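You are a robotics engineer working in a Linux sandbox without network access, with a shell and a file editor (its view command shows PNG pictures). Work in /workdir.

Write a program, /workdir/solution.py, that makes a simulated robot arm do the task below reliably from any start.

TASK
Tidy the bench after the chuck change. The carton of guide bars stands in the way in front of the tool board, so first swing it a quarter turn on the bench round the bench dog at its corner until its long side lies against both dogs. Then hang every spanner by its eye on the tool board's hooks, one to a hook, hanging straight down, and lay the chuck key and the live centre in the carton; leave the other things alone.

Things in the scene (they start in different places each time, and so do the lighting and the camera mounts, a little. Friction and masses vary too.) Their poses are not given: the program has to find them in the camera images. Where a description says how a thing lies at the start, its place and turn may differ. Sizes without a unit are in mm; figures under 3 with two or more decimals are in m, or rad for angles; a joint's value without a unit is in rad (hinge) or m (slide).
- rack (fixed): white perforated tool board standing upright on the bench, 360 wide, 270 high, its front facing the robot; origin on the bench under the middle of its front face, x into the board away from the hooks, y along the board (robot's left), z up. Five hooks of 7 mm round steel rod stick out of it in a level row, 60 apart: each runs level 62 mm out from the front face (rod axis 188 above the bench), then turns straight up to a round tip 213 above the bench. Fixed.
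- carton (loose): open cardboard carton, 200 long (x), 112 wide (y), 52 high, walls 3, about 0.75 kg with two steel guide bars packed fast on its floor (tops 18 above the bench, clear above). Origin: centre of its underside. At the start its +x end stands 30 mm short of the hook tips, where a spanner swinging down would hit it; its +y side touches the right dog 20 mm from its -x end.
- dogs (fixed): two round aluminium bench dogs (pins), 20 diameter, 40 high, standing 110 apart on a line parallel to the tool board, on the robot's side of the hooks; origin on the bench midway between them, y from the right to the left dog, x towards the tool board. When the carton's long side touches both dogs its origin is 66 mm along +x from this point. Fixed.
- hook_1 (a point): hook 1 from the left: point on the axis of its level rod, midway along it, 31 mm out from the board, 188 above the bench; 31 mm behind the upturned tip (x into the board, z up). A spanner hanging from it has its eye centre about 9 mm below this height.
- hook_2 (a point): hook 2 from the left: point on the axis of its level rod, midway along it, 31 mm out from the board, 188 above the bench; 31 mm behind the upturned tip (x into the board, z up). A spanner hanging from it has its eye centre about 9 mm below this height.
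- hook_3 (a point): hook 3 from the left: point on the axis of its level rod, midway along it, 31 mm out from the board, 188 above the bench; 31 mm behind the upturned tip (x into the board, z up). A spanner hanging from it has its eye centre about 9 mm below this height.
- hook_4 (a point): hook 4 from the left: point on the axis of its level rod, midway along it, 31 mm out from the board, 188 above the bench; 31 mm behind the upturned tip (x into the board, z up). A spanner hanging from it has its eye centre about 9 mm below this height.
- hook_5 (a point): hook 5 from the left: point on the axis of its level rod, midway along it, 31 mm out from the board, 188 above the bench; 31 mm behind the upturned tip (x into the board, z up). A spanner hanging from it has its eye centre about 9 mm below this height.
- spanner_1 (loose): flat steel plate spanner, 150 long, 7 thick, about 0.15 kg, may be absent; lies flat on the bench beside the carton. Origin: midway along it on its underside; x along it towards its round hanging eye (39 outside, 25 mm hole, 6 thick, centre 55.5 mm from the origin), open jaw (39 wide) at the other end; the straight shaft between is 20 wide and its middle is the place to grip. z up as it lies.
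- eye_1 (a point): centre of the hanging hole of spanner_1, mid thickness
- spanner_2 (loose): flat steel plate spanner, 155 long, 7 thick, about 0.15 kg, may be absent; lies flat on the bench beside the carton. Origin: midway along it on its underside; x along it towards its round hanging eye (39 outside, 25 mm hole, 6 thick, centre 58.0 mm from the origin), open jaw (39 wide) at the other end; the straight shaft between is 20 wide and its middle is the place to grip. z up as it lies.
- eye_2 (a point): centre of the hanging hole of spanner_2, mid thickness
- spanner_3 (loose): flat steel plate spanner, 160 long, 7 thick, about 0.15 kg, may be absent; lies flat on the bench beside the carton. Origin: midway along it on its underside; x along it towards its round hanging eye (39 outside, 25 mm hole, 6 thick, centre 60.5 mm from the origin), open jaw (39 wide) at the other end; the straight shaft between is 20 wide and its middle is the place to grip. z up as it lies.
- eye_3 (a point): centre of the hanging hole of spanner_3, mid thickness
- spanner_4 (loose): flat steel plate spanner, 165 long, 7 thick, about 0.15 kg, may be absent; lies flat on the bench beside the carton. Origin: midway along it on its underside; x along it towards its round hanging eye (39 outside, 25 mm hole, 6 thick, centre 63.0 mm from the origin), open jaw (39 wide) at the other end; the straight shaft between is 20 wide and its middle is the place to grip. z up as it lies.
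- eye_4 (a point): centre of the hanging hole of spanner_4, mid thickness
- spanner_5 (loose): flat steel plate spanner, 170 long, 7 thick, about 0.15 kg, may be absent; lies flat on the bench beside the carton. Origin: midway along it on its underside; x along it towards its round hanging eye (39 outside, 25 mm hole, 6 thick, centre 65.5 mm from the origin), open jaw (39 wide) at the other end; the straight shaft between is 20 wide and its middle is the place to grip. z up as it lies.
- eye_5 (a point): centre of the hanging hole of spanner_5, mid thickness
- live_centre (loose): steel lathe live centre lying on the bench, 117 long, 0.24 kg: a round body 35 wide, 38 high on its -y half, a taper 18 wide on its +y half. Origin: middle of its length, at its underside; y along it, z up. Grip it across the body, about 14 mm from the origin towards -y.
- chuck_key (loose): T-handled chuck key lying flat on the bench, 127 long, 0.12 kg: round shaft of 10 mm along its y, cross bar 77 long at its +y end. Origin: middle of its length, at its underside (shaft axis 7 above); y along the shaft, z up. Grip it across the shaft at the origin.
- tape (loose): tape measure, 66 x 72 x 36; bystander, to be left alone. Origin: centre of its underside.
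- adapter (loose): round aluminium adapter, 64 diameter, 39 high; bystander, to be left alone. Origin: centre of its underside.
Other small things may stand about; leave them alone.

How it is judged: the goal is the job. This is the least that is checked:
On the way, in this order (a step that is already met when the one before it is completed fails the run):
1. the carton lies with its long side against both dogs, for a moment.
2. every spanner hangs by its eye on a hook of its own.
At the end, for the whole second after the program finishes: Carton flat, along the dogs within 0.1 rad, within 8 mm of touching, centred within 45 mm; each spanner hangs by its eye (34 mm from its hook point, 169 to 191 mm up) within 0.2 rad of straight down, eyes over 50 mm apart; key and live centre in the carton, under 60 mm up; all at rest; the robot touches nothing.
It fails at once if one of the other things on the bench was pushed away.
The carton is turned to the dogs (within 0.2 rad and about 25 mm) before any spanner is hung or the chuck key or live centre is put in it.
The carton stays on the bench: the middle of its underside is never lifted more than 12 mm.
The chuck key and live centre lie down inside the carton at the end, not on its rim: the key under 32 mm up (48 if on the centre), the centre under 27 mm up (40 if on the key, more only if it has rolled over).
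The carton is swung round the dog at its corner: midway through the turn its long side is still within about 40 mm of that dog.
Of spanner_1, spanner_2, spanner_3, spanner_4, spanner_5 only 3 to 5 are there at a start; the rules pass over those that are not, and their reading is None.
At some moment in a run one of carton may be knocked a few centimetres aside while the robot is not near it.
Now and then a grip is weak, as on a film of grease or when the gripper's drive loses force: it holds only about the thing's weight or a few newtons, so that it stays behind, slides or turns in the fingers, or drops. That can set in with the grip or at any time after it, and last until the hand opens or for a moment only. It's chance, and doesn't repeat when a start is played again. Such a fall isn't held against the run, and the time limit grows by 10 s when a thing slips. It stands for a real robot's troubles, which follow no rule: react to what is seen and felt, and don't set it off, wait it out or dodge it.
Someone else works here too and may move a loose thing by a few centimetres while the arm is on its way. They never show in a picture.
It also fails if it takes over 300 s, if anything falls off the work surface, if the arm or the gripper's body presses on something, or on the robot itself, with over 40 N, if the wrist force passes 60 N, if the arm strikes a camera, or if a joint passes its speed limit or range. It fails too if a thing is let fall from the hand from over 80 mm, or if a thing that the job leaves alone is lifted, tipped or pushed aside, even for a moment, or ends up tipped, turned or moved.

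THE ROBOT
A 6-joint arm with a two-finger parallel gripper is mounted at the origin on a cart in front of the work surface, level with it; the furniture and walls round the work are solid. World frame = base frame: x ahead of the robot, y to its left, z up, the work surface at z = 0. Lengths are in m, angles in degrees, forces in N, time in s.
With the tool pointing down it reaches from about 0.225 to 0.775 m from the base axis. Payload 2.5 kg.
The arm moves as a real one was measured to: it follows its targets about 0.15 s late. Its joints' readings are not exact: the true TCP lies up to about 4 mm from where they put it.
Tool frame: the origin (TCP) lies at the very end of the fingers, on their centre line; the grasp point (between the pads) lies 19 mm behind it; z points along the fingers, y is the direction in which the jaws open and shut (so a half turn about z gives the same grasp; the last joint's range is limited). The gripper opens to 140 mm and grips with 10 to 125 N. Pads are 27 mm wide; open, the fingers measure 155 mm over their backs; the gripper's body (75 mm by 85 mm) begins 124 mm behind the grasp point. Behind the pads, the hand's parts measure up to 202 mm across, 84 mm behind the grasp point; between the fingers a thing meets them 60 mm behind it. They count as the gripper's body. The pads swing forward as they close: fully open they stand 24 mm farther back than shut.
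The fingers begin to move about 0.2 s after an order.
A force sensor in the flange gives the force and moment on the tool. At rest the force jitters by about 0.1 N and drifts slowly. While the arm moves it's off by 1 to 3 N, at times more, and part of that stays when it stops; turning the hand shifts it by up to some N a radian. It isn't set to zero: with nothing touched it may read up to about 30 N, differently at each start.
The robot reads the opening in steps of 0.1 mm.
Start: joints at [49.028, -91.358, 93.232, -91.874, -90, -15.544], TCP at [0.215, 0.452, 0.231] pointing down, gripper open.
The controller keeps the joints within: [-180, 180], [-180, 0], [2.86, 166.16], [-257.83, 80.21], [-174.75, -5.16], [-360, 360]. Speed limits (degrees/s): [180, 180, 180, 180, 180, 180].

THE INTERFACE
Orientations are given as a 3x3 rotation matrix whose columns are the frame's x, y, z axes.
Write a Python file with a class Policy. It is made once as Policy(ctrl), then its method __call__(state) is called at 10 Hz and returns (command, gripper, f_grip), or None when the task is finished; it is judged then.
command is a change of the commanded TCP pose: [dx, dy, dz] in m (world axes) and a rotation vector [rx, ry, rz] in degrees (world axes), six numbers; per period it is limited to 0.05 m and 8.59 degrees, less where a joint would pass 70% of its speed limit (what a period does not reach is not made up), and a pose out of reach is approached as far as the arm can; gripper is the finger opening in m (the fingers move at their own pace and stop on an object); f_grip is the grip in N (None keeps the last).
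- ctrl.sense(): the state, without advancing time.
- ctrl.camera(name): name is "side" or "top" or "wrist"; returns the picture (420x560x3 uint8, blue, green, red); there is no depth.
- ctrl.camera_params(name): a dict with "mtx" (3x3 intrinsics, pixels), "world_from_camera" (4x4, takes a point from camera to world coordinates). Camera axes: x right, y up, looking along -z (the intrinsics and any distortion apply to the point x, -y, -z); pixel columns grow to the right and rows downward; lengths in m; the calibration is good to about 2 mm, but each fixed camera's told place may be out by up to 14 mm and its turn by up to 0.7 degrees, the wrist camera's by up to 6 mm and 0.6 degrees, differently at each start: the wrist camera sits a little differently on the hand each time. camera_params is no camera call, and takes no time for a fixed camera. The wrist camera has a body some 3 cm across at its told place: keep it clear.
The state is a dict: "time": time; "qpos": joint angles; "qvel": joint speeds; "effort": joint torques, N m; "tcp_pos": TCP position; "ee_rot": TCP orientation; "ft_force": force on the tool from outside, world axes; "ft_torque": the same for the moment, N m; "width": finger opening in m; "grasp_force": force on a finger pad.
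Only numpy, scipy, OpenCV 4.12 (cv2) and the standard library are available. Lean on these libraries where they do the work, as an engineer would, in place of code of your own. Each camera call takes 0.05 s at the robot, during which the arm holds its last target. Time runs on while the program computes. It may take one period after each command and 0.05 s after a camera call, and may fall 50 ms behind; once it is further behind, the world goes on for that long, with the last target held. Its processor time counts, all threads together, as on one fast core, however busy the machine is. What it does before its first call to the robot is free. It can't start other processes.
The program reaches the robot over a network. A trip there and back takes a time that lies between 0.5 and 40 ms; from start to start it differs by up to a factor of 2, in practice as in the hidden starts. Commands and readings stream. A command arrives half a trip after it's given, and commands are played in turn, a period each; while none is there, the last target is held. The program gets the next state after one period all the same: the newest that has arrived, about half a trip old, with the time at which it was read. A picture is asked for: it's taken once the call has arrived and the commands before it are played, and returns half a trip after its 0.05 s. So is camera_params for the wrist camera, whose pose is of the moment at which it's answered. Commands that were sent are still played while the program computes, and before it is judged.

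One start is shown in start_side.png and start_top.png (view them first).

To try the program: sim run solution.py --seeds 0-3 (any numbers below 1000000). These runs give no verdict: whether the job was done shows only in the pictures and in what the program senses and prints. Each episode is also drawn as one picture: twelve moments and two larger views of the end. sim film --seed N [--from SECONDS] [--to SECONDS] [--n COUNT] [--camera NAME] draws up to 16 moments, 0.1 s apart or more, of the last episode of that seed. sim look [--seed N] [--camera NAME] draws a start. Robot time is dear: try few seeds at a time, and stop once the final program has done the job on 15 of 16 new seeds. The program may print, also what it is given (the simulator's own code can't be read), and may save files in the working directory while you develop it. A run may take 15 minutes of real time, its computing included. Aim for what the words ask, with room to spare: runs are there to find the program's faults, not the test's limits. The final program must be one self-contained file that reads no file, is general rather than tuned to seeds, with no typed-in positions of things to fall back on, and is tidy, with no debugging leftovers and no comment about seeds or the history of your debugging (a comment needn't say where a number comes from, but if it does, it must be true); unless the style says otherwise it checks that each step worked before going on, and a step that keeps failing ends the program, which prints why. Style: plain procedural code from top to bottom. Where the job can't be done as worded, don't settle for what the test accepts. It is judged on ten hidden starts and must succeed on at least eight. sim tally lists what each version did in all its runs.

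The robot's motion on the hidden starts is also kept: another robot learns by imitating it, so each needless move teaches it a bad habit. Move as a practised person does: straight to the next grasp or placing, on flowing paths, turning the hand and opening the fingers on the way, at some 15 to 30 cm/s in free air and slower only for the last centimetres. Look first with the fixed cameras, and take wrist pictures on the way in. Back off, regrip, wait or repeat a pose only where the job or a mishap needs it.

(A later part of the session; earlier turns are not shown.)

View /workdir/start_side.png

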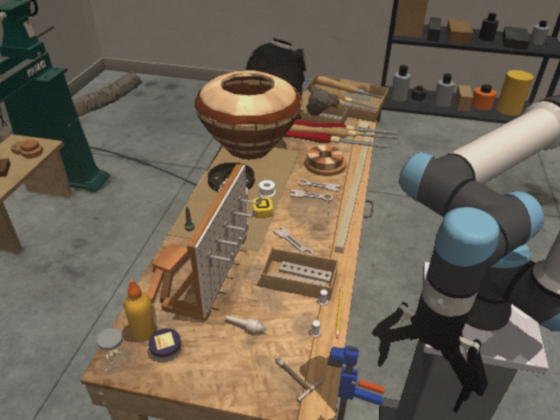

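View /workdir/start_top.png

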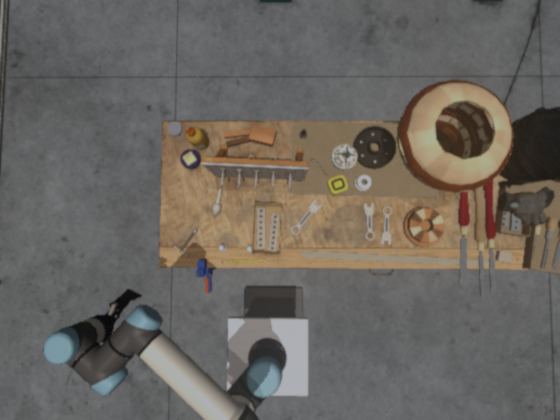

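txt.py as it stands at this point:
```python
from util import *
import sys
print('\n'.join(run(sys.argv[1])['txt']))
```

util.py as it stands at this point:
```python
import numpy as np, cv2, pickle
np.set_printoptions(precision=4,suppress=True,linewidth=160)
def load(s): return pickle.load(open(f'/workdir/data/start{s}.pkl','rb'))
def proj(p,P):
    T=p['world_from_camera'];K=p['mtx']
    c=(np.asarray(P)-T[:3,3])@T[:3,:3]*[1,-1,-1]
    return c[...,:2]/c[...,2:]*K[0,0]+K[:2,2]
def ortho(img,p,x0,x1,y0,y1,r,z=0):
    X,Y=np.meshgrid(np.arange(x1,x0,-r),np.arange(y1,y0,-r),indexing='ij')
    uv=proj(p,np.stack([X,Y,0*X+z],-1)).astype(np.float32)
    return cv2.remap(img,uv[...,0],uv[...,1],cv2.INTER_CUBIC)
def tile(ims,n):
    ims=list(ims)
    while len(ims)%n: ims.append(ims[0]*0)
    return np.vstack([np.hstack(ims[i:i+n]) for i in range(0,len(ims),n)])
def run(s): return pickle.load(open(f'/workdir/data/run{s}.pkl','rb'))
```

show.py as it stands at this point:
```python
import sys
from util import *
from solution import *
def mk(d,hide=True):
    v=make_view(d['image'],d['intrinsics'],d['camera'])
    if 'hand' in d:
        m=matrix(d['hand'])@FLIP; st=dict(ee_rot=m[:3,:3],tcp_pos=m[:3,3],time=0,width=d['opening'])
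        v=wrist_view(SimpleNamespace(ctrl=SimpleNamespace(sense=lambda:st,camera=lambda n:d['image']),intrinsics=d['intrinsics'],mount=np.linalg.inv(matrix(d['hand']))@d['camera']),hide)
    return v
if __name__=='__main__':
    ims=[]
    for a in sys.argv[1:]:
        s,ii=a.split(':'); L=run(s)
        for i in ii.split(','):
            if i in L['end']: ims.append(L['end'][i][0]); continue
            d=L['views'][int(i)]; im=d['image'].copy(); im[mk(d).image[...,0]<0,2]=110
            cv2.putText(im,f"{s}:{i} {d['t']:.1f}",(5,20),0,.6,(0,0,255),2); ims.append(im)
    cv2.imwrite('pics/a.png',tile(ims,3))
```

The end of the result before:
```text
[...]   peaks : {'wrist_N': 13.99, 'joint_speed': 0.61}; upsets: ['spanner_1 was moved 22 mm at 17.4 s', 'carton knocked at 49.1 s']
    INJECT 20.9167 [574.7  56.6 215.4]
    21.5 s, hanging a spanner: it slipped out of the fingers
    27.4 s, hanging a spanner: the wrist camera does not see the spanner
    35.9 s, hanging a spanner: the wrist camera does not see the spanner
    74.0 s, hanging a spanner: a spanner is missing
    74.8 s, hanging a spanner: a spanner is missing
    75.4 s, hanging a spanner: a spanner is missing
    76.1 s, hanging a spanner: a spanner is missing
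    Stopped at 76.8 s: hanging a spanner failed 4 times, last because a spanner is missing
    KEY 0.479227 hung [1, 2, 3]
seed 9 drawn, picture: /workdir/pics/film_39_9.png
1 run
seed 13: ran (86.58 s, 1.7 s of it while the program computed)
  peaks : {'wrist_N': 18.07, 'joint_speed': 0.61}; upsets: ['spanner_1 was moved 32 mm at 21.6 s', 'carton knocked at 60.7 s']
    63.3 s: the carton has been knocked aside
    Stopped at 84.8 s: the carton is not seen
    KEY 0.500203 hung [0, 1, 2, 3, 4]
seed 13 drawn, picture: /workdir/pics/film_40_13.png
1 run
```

```bash
cd /workdir; python3 txt.py 7 | tail -12 | cut -c1-220; python3 txt.py 9 | awk '$1>21 && $1<37' | grep -v listcomp| cut -c1-220; python3 txt.py 13 | tail -14| cut -c1-200; python3 -c "
from util import *
for s in 7,9: print([(i,d['by'][:9],round(d['t'])) for i,d in enumerate(run(s)['views'][:30]) if 'hand' in d])"; python3 show.py 7:wrist,top 9:18,21,top 13:wrist
```

View /workdir/pics/a.png

```text
11.4 v11 track <measure_spanner [ 548.  -264.1    0.     5.8    0.     0. ]
11.4 v11 fit_spanner <measure_spanner (0.9412, [ 547.9 -263.9    0.     5.6    0.     0. ], 0.1663)
11.4 v11 fit_spanner <measure_spanner (0.9344, [ 549.  -263.8    1.5    5.6    0.     0. ], 0.1650)
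15.1 v12 track <was_knocked None
15.1 v12 was_knocked <next_spanner False
15.1 v12 find_all <next_spanner ([ 545.  -472.8    1.5 -179.3    0.     0. ], [ 529.  -336.     1.5    6.9    0.     0. ], [ 524.  -402.5    1.5 -183.4    0.     0. ], [551.3  -4.8   1.5   2.7   0.    0. ])
16.6 v13 fit_spanner <best_fit (0.9467, [546.4  -6.8   0.6   2.   -0.3   1.2], 0.1650)
16.6 v13 fit_spanner <best_fit (0.4513, [ 541.8   -6.7    6.5 -178.2    7.8    0.1], 0.1650)
16.6 v13 fit_spanner <best_fit (0.3072, [528.7 104.5  -8.4  85.8  -7.4   0.1], 0.1650)
16.6 v13 fit_spanner <best_fit (0.2885, [529.8 106.3 -21.9 -94.4   4.1   0.6], 0.1650)
16.6 v13 fit_spanner <best_fit (0.3865, [472.8 119.9  -9.3 -88.9 -12.   -1.1], 0.1650)
16.6 v13 find_fallen_spanner <next_spanner [546.4  -6.8   0.6   2.   -0.3   1.2]
22.1 v17 track <was_knocked None
22.1 v17 was_knocked <next_spanner False
22.1 v17 find_all <next_spanner ([ 546.8 -403.2    0.5    0.     0.     0. ], [ 529.8 -265.5    0.5    2.7    0.     0. ], [ 514.1 -344.8    0.5 -176.4    0.     0. ], [502.8 241.5   0.5 -54.7   0.    0. ])
23.5 v18 fit_spanner <best_fit (0.3182, [532.1  61.4 -10.9  90.4  -2.9  -1.8], 0.1600)
23.5 v18 fit_spanner <best_fit (0.3376, [531.8  59.7 -11.4 -90.   -0.8   0.6], 0.1600)
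23.5 v18 fit_spanner <best_fit (0.3624, [479.8  71.4   7.2  96.1  -7.7  -5.5], 0.1600)
23.5 v18 fit_spanner <best_fit (0.2757, [484.1 119.3   5.   89.3 -16.5  -0.6], 0.1600)
23.5 v18 fit_spanner <best_fit (0.1747, [477.   31.   -0.1 -92.1   2.   -1.7], 0.1600)
23.5 v18 search_by_edges <find_fallen_spanner ((0.3571745, [474.4  62.    0.5 -88.2   0.    0. ]), (0.35425285, [538.4  56.    0.5 -88.2   0.    0. ]), (0.3373996, [506.4  70.    0.5  91.8   0.    0. ]), (0.3045343, [540
23.5 v18 search_by_edges <find_fallen_spanner ((0.38705856, [476.4  76.   22.5  95.3   0.    0. ]), (0.3745283, [478.4  72.   22.5 -84.7   0.    0. ]), (0.37112164, [538.4  60.   22.5 -88.2   0.    0. ]), (0.33620432, [5
23.5 v18 search_by_edges <find_fallen_spanner ((0.41431916, [538.4  66.   48.5 -88.2   0.    0. ]), (0.40024063, [482.4  70.   48.5  95.3   0.    0. ]), (0.38412148, [482.4  66.   48.5 -84.7   0.    0. ]), (0.35539272, [
23.5 v18 fit_spanner <best_fit (0.3415, [475.1  55.   -8.  -95.9 -22.   -3.8], 0.1600)
23.5 v18 fit_spanner <best_fit (0.3960, [479.8  51.8  -2.1 -89.5 -17.6   1.6], 0.1600)
23.5 v18 fit_spanner <best_fit (0.2714, [477.1  50.3  -2.3 -84.5  24.2  -1.8], 0.1600)
23.5 v18 fit_spanner <best_fit (0.3106, [532.1  59.3  -9.5 -90.   -1.3   1.4], 0.1600)
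23.5 v18 fit_spanner <best_fit (0.2459, [531.4  59.1 -11.  -89.4  -0.7   0.5], 0.1600)
23.5 v18 fit_spanner <best_fit (0.2385, [531.4  58.3 -20.  -89.   27.4  -0.1], 0.1600)
23.5 v18 fit_spanner <best_fit (0.2095, [510.8  69.2  10.6  95.7  14.4   0.1], 0.1600)
23.5 v18 fit_spanner <best_fit (0.2550, [509.   66.4  -3.8  97.8 -17.2   1.7], 0.1600)
23.5 v18 fit_spanner <best_fit (0.2223, [510.   71.5   2.8  95.   19.2  -1.6], 0.1600)
23.5 v18 fit_spanner <best_fit (0.3065, [532.3  60.2 -10.5  90.5   2.7  -2. ], 0.1600)
23.5 v18 fit_spanner <best_fit (0.3553, [531.2  57.8 -34.9  90.5  -1.4  -3.4], 0.1600)
23.5 v18 fit_spanner <best_fit (0.2118, [541.4  58.1  -8.1  99.6  10.8  -2.6], 0.1600)
23.5 v18 fit_spanner <best_fit (0.2794, [483.   75.1  25.6  95.5  -3.8  -5.8], 0.1600)
23.5 v18 fit_spanner <best_fit (0.3985, [477.3  72.9  -4.5  96.3  -8.2  -3.5], 0.1600)
23.5 v18 fit_spanner <best_fit (0.2621, [482.4  74.8  30.1  92.7  29.2   0.5], 0.1600)
23.5 v18 fit_spanner <best_fit (0.2653, [482.7  73.1  23.6 -86.1  -2.    4.2], 0.1600)
23.5 v18 fit_spanner <best_fit (0.4124, [479.5  77.1   9.2 -89.3 -21.7   0.6], 0.1600)
23.5 v18 fit_spanner <best_fit (0.2934, [481.1  74.   14.1 -82.9  13.9   3.6], 0.1600)
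23.5 v18 fit_spanner <best_fit (0.3242, [532.   59.5 -10.3 -90.   -1.2   1.2], 0.1600)
23.5 v18 fit_spanner <best_fit (0.2459, [532.   59.5   5.  -89.1  -9.9  -0.5], 0.1600)
23.5 v18 fit_spanner <best_fit (0.3190, [532.1  63.   -6.  -90.2  12.8   1.1], 0.1600)
23.5 v18 fit_spanner <best_fit (0.2240, [514.5  73.8  45.5  93.8  18.3   0.5], 0.1600)
23.5 v18 fit_spanner <best_fit (0.2641, [514.6  90.1  44.4  90.  -25.8  -0.4], 0.1600)
23.5 v18 fit_spanner <best_fit (0.2222, [514.5  76.5  46.   93.2  24.5   0.5], 0.1600)
23.5 v18 fit_spanner <best_fit (0.2667, [530.   73.7  47.3 -89.5   0.4  -0.1], 0.1600)
23.5 v18 fit_spanner <best_fit (0.2622, [533.1  69.3  36.3 -86.9  -4.9   0.2], 0.1600)
23.5 v18 fit_spanner <best_fit (0.2360, [538.2  66.   49.8 -87.4  32.8  -3.8], 0.1600)
23.5 v18 fit_spanner <best_fit (0.3090, [483.   70.8  30.3  95.6  13.9  -2.8], 0.1600)
23.5 v18 fit_spanner <best_fit (0.3861, [483.7  71.2  34.6  97.8 -26.4   0.5], 0.1600)
23.5 v18 fit_spanner <best_fit (0.3232, [484.   70.2  34.   95.6  16.3  -2.9], 0.1600)
23.5 v18 fit_spanner <best_fit (0.2533, [488.3  63.9  57.3 -89.7  -7.2   0.9], 0.1600)
23.5 v18 fit_spanner <best_fit (0.2175, [489.3  55.5  67.1 -88.8 -40.2  -5.9], 0.1600)
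23.5 v18 fit_spanner <best_fit (0.2753, [490.   68.7  60.1 -86.   11.2   2.1], 0.1600)
23.5 v18 fit_spanner <best_fit (0.2439, [535.5  76.1  50.8  91.1  -3.7  -1.3], 0.1600)
23.5 v18 fit_spanner <best_fit (0.1588, [534.   73.7  31.2  88.5 -17.3  -3.4], 0.1600)
23.5 v18 fit_spanner <best_fit (0.1919, [538.8  71.7  73.   90.8  19.5  -0.6], 0.1600)
23.5 v18 find_fallen_spanner <next_spanner None
23.5 v19 find_all <next_spanner ([ 546.8 -403.2    0.5    0.     0.     0. ], [ 529.8 -265.5    0.5    2.7    0.     0. ], [ 514.1 -344.8    0.5 -176.4    0.     0. ], [505.1 235.5   0.5 -58.7   0.    0. ])
23.5 v19 is_seated <keep_carton_seated True
23.5 v19 choose_spanner_grip <pick_spanner [ -6.1   0.    5.6   0.  -20.    0. ]
26.3 v20 track <measure_spanner None
26.3 v20 fit_spanner <measure_spanner (0.1345, [501.4 232.8   0.5 -58.7   0.    0. ], 0.1608)
26.3 v20 fit_spanner <measure_spanner (0.1765, [501.7 232.1   0.  -59.    0.    0. ], 0.1600)
26.9 v21 track <measure_spanner None
26.9 v21 fit_spanner <measure_spanner (0.1529, [503.3 238.6   0.5 -62.1  -0.   -0. ], 0.1704)
26.9 v21 fit_spanner <measure_spanner (0.1380, [503.4 238.3   5.5 -62.6  -0.   -0. ], 0.1600)
27.4 v22 track <measure_spanner None
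27.4 v22 fit_spanner <measure_spanner (0.1469, [501.7 236.5   0.5 -59.2  -0.   -0. ], 0.1685)
27.4 v22 fit_spanner <measure_spanner (0.0824, [503.6 234.    6.9 -58.7  -0.   -0. ], 0.1600)
28.6 v23 track <was_knocked None
28.6 v23 was_knocked <next_spanner False
28.6 v23 find_all <next_spanner ([ 546.8 -403.2    0.5    0.     0.     0. ], [ 529.8 -265.5    0.5    2.7    0.     0. ], [ 514.1 -344.8    0.5 -176.4    0.     0. ])
28.6 v24 fit_spanner <best_fit (0.2036, [491.1 251.2   8.7 -48.    7.   -2.4], 0.1600)
28.6 v24 fit_spanner <best_fit (0.1816, [474.3 110.7  -3.4  87.2   3.8  -1.9], 0.1600)
28.6 v24 fit_spanner <best_fit (0.2744, [468.9 270.9  10.8 117.7 -13.5  -4.7], 0.1600)
28.6 v24 fit_spanner <best_fit (0.2209, [529.6 147.6  15.5  93.7  14.8  -0.9], 0.1600)
28.6 v24 fit_spanner <best_fit (0.2073, [438.2 303.6  -1.6 138.6  -1.8  -1.9], 0.1600)
28.6 v24 search_by_edges <find_fallen_spanner ((0.2957606, [407.1 127.5   0.5  88.2   0.    0. ]), (0.28795272, [503.1 239.5   0.5 130.6   0.    0. ]), (0.2830676, [405.1 169.5   0.5  88.2   0.    0. ]), (0.2810472, [409
28.6 v24 search_by_edges <find_fallen_spanner ((0.30307803, [423.1 123.5  22.5  88.2   0.    0. ]), (0.2987283, [385.1 109.5  22.5  91.8   0.    0. ]), (0.29571325, [423.1 139.5  22.5 -91.8   0.    0. ]), (0.2951283, [41
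28.6 v24 search_by_edges <find_fallen_spanner ((0.30792728, [437.1 153.5  48.5  84.7   0.    0. ]), (0.3036558, [439.1 143.5  48.5 -91.8   0.    0. ]), (0.29374182, [439.1 107.5  48.5  95.3   0.    0. ]), (0.28323206, [4
28.6 v24 fit_spanner <best_fit (0.2123, [408.7 129.9   0.6  88.   -5.1  -0.8], 0.1600)
28.6 v24 fit_spanner <best_fit (0.1384, [411.7 128.6   3.   92.2 -11.9   3.3], 0.1600)
28.6 v24 fit_spanner <best_fit (0.3289, [405.5 132.3  13.4  81.8  23.   -0.7], 0.1600)
28.6 v24 fit_spanner <best_fit (0.2987, [506.9 234.3  -7.  133.1  20.3   1.5], 0.1600)
28.6 v24 fit_spanner <best_fit (0.2115, [505.3 238.5   5.5 132.4 -11.8  -3.2], 0.1600)
28.6 v24 fit_spanner <best_fit (0.2569, [500.8 242.9 -22.7 132.4  23.9  -0.6], 0.1600)
28.6 v24 fit_spanner <best_fit (0.2502, [409.7 170.4   5.4  86.3  -5.8  -0.3], 0.1600)
28.6 v24 fit_spanner <best_fit (0.2859, [404.9 168.4  -1.6  89.9 -13.1   2.9], 0.1600)
28.6 v24 fit_spanner <best_fit (0.1846, [400.7 171.7   7.9  83.7  19.1   0.7], 0.1600)
28.6 v24 fit_spanner <best_fit (0.2356, [412.  134.8   2.8 -94.    3.8   0.9], 0.1600)
28.6 v24 fit_spanner <best_fit (0.1208, [406.7 135.1   5.4 -90.3 -23.4   5.8], 0.1600)
28.6 v24 fit_spanner <best_fit (0.1663, [396.5 136.8  -6.  -96.8  13.5   6.9], 0.1600)
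28.6 v24 fit_spanner <best_fit (0.1895, [428.8 129.   27.3  90.1  -8.2   2.4], 0.1600)
28.6 v24 fit_spanner <best_fit (0.0705, [423.9 120.7  14.3  87.9 -18.2   0.5], 0.1600)
28.6 v24 fit_spanner <best_fit (0.3687, [416.5 128.1  28.   87.6  15.7  -4.8], 0.1600)
28.6 v24 fit_spanner <best_fit (0.1616, [386.5 107.8  12.7  96.8  11.1  -1.7], 0.1600)
28.6 v24 fit_spanner <best_fit (0.2673, [382.5 115.2  21.4  93.6 -25.5   1.2], 0.1600)
28.6 v24 fit_spanner <best_fit (0.1422, [391.2 111.7  19.2  91.   19.9   0.5], 0.1600)
28.6 v24 fit_spanner <best_fit (0.2212, [420.8 136.7  17.2 -96.1   0.6   5.8], 0.1600)
28.6 v24 fit_spanner <best_fit (0.1473, [418.1 143.9  23.7 -92.1 -27.   -0.2], 0.1600)
28.6 v24 fit_spanner <best_fit (0.1894, [421.5 144.3  27.3 -92.4  19.4  -3.9], 0.1600)
28.6 v24 fit_spanner <best_fit (0.1680, [414.6 107.1  17.4 -81.    9.3   3.5], 0.1600)
28.6 v24 fit_spanner <best_fit (0.0794, [411.8 103.6  23.  -86.9 -28.7   0.4], 0.1600)
28.6 v24 fit_spanner <best_fit (0.1454, [412.8 105.2  22.3 -79.   21.8  -0.3], 0.1600)
28.6 v24 fit_spanner <best_fit (0.2178, [440.6 157.   49.9  87.9   0.7  -2. ], 0.1600)
28.6 v24 fit_spanner <best_fit (0.2707, [436.  149.1  50.1  83.9 -15.7   2.3], 0.1600)
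28.6 v24 fit_spanner <best_fit (0.1768, [431.4 155.8  50.4  80.   25.9  -0.6], 0.1600)
28.6 v24 fit_spanner <best_fit (0.1895, [437.9 141.4  42.2 -93.3   3.7   8.8], 0.1600)
28.6 v24 fit_spanner <best_fit (0.0787, [433.6 143.1  48.  -93.4 -28.2   2.1], 0.1600)
28.6 v24 fit_spanner <best_fit (0.2089, [434.  142.6  50.5 -97.   15.3   3. ], 0.1600)
28.6 v24 fit_spanner <best_fit (0.1946, [433.4 106.6  46.   93.7   3.5  -3.2], 0.1600)
28.6 v24 fit_spanner <best_fit (0.1308, [442.8 101.3  59.9  93.5 -15.3  -2.2], 0.1600)
28.6 v24 fit_spanner <best_fit (0.1695, [439.8 109.4  57.5  95.3  16.5  -0.5], 0.1600)
28.6 v24 fit_spanner <best_fit (0.2652, [426.9 103.   34.5 -89.8  -0.2   1.5], 0.1600)
28.6 v24 fit_spanner <best_fit (0.1991, [427.8 111.3  47.1 -90.7 -16.3  -0.6], 0.1600)
28.6 v24 fit_spanner <best_fit (0.1574, [426.  101.1  46.6 -87.2  21.    0.3], 0.1600)
28.6 v24 find_fallen_spanner <next_spanner None
32.0 v25 fit_spanner <best_fit (0.2471, [502.1 240.6 -14.8 -54.    7.5  -0.3], 0.1600)
32.0 v25 fit_spanner <best_fit (0.1552, [531.6  83.8   0.7  94.9 -10.1   1.6], 0.1600)
32.0 v25 fit_spanner <best_fit (0.2160, [482.1 103.9  11.9  87.3   5.9   2.1], 0.1600)
32.0 v25 fit_spanner <best_fit (0.1680, [482.8 112.8  14.7  84.9   0.4  -2.2], 0.1600)
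32.0 v25 fit_spanner <best_fit (0.2314, [486.1 255.4  16.1 113.1  -2.9   0.7], 0.1600)
32.0 v25 search_by_edges <find_fallen_spanner ((0.2966214, [509.1 227.5   0.5 127.1   0.    0. ]), (0.28292903, [565.1 113.5   0.5  95.3   0.    0. ]), (0.27920258, [523.1 183.5   0.5   3.5   0.    0. ]), (0.27865046, [4
32.0 v25 search_by_edges <find_fallen_spanner ((0.29163706, [375.1 105.5  22.5 -91.8   0.    0. ]), (0.28961647, [383.1 201.5  22.5 105.9   0.    0. ]), (0.2857945, [427.1 199.5  22.5 -77.6   0.    0. ]), (0.2785683, [40
32.0 v25 search_by_edges <find_fallen_spanner ((0.3301015, [553.1 105.5  48.5 102.4   0.    0. ]), (0.3117156, [471.1 105.5  48.5  95.3   0.    0. ]), (0.30638245, [375.1 197.5  48.5  88.2   0.    0. ]), (0.30559763, [40
32.0 v25 fit_spanner <best_fit (0.3812, [508.3 229.9 -13.  124.5  -3.1   0.1], 0.1600)
32.0 v25 fit_spanner <best_fit (0.2954, [510.1 227.8 -11.8 121.8 -22.5  -3.7], 0.1600)
32.0 v25 fit_spanner <best_fit (0.3205, [504.9 228.5  -7.  124.8  12.6  -0.6], 0.1600)
32.0 v25 fit_spanner <best_fit (0.1483, [571.1 110.4  -7.8 100.7  -4.7   2.1], 0.1600)
32.0 v25 fit_spanner <best_fit (0.2139, [568.7 112.5  -2.   94.2 -26.5  -1.2], 0.1600)
32.0 v25 fit_spanner <best_fit (0.2194, [569.6 114.5  -0.3  97.9  19.7  -1. ], 0.1600)
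32.0 v25 fit_spanner <best_fit (0.2119, [525.7 183.7  -8.5   6.4  -2.2  -0.1], 0.1600)
32.0 v25 fit_spanner <best_fit (0.2119, [525.1 183.2  -1.6   5.5 -12.2  -1.2], 0.1600)
32.0 v25 fit_spanner <best_fit (0.2350, [515.1 189.1  11.    4.9  34.   -0.3], 0.1600)
32.0 v25 fit_spanner <best_fit (0.2370, [436.8 294.4 -14.6 -86.9 -13.8   2.1], 0.1600)
32.0 v25 fit_spanner <best_fit (0.3916, [435.4 291.9 -14.6 -87.7 -38.3  -0.5], 0.1600)
32.0 v25 fit_spanner <best_fit (0.3103, [447.1 300.1  19.7 -89.9  21.1   2.2], 0.1600)
32.0 v25 fit_spanner <best_fit (0.2726, [378.9 104.4  -6.6 -92.1   9.5   0. ], 0.1600)
32.0 v25 fit_spanner <best_fit (0.1962, [370.3 102.   26.7 -84.9 -26.7   4. ], 0.1600)
32.0 v25 fit_spanner <best_fit (0.2675, [383.3 108.7  24.6 -90.5  19.9  -3.8], 0.1600)
32.0 v25 fit_spanner <best_fit (0.2488, [389.2 199.7  28.6 111.5  -0.9   0.2], 0.1600)
32.0 v25 fit_spanner <best_fit (0.2467, [384.7 207.6  31.5 114.6 -22.3   7.1], 0.1600)
32.0 v25 fit_spanner <best_fit (0.1869, [381.8 209.1   1.1 110.7  16.4  -2.1], 0.1600)
32.0 v25 fit_spanner <best_fit (0.2883, [426.6 197.6  16.4 -76.8  -0.9   0.6], 0.1600)
32.0 v25 fit_spanner <best_fit (0.3288, [426.5 198.5  16.5 -75.7   0.3   0.9], 0.1600)
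32.0 v25 fit_spanner <best_fit (0.2598, [428.4 193.1   5.4 -72.3  22.9  -3.3], 0.1600)
32.0 v25 fit_spanner <best_fit (0.1938, [408.8 116.2  41.4  94.8   5.1   0.7], 0.1600)
32.0 v25 fit_spanner <best_fit (0.1400, [406.7 113.8  27.2  95.5  -2.9   1.7], 0.1600)
32.0 v25 fit_spanner <best_fit (0.2384, [399.4 110.3  12.1  96.5  16.3  -2.5], 0.1600)
32.0 v25 fit_spanner <best_fit (0.2504, [555.9 100.6  40.8 102.4   4.    1.5], 0.1600)
32.0 v25 fit_spanner <best_fit (0.1570, [551.4 110.4  52.7  99.7  -4.4  -1. ], 0.1600)
32.0 v25 fit_spanner <best_fit (0.1389, [551.8 107.   55.1 103.4  21.6  -2.7], 0.1600)
32.0 v25 fit_spanner <best_fit (0.2667, [471.2 110.   64.1  94.5  -1.5  -2.9], 0.1600)
32.0 v25 fit_spanner <best_fit (0.2216, [470.4 116.9  63.   94.9 -13.3  -0.6], 0.1600)
32.0 v25 fit_spanner <best_fit (0.3280, [471.  111.9  55.3  96.4  22.7   0.3], 0.1600)
32.0 v25 fit_spanner <best_fit (0.3178, [370.6 193.6  43.4  87.8   4.7  -2.2], 0.1600)
32.0 v25 fit_spanner <best_fit (0.3725, [369.8 194.4  40.5  90.   -3.9  -2. ], 0.1600)
32.0 v25 fit_spanner <best_fit (0.3263, [368.5 202.2  36.   85.9  13.3  -1.8], 0.1600)
32.0 v25 fit_spanner <best_fit (0.2764, [408.7 118.   35.4 -88.4  -1.9  -1.7], 0.1600)
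32.0 v25 fit_spanner <best_fit (0.3587, [408.7 124.8  36.5 -90.6 -16.   -1. ], 0.1600)
32.0 v25 fit_spanner <best_fit (0.2206, [408.2 124.6  46.  -84.9  29.9  -1.9], 0.1600)
32.0 v25 find_fallen_spanner <next_spanner None
32.0 v26 find_all <next_spanner ([ 546.8 -403.2    0.5    0.7    0.     0. ], [ 529.8 -265.5    0.5    2.7    0.     0. ], [ 514.1 -344.8    0.5 -176.4    0.     0. ], [499.6 246.2   0.5 -54.7   0.    0. ])
32.0 v26 is_seated <keep_carton_seated True
32.0 v26 choose_spanner_grip <pick_spanner [ -6.1   0.    5.6   0.  -20.    0. ]
34.9 v27 track <measure_spanner None
34.9 v27 fit_spanner <measure_spanner (0.2019, [494.7 247.1   0.5 -54.7  -0.    0. ], 0.1622)
34.9 v27 fit_spanner <measure_spanner (0.2275, [495.1 245.6   5.7 -55.1  -0.    0. ], 0.1600)
35.4 v28 track <measure_spanner None
35.4 v28 fit_spanner <measure_spanner (0.1588, [497.9 244.1   0.5 -50.6  -0.   -0. ], 0.1562)
35.4 v28 fit_spanner <measure_spanner (0.1875, [498.4 243.1  -0.7 -49.3   0.   -0. ], 0.1600)
35.9 v29 track <measure_spanner None
35.9 v29 fit_spanner <measure_spanner (0.2175, [494.8 246.6   0.5 -51.5  -0.    0. ], 0.1634)
35.9 v29 fit_spanner <measure_spanner (0.1953, [493.7 247.4  -5.6 -51.3   0.    0. ], 0.1600)
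76.6 v57 see_tool <pack_tool [652.5 253.5   2.1 104.2   0.    0. ]
76.6 v57 is_seated <keep_carton_seated True
76.6 v57 choose_tool_grip <pick_tool ([  0.  -14.   11.8 -90.   30.    0. ], 0.0350)
78.1 v58 track <see_tool [650.3 253.5   2.1 104.2   0.    0. ]
78.1 v58 see_tool <pick_tool [650.3 253.5   2.1 104.2   0.    0. ]
78.6 v59 track <see_tool [650.3 253.5   2.1 103.3   0.    0. ]
78.6 v59 see_tool <pick_tool [650.3 253.5   2.1 103.3   0.    0. ]
78.9 v60 track <see_tool [649.5 253.5   2.1 103.3   0.    0. ]
78.9 v60 see_tool <pick_tool [649.5 253.5   2.1 103.3   0.    0. ]
82.2 v61 track <was_knocked None
82.2 v61 was_knocked <pack_tool False
84.8 v63 track <look_at_carton None
84.8 v63 track <look_at_carton None
84.8 v64 track <look_at_carton None
[(1, 'calibrate', 0), (2, 'calibrate', 2), (3, 'first_app', 2), (4, 'first_app', 2), (5, 'look_at_c', 3), (6, 'look_at_c', 3), (7, 'look_at_c', 9), (9, 'pick_span', 10), (10, 'pick_span', 11), (11, 'pick_span', 11), (13, 'next_span', 17)]
[(1, 'calibrate', 0), (2, 'calibrate', 2), (3, 'first_app', 2), (4, 'pick_tool', 3), (5, 'pick_tool', 4), (6, 'pick_tool', 4), (7, 'move_tool', 9), (8, 'look_at_c', 10), (9, 'look_at_c', 10), (10, 'look_at_c', 16), (12, 'pick_span', 17), (13, 'pick_span', 17), (14, 'pick_span', 18), (15, 'put_eye_o', 21), (16, 'put_eye_o', 21), (18, 'next_span', 23), (20, 'pick_span', 26), (21, 'pick_span', 27), (22, 'pick_span', 27), (24, 'next_span', 29), (25, 'next_span', 32), (27, 'pick_span', 35), (28, 'pick_span', 35), (29, 'pick_span', 36)]
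```

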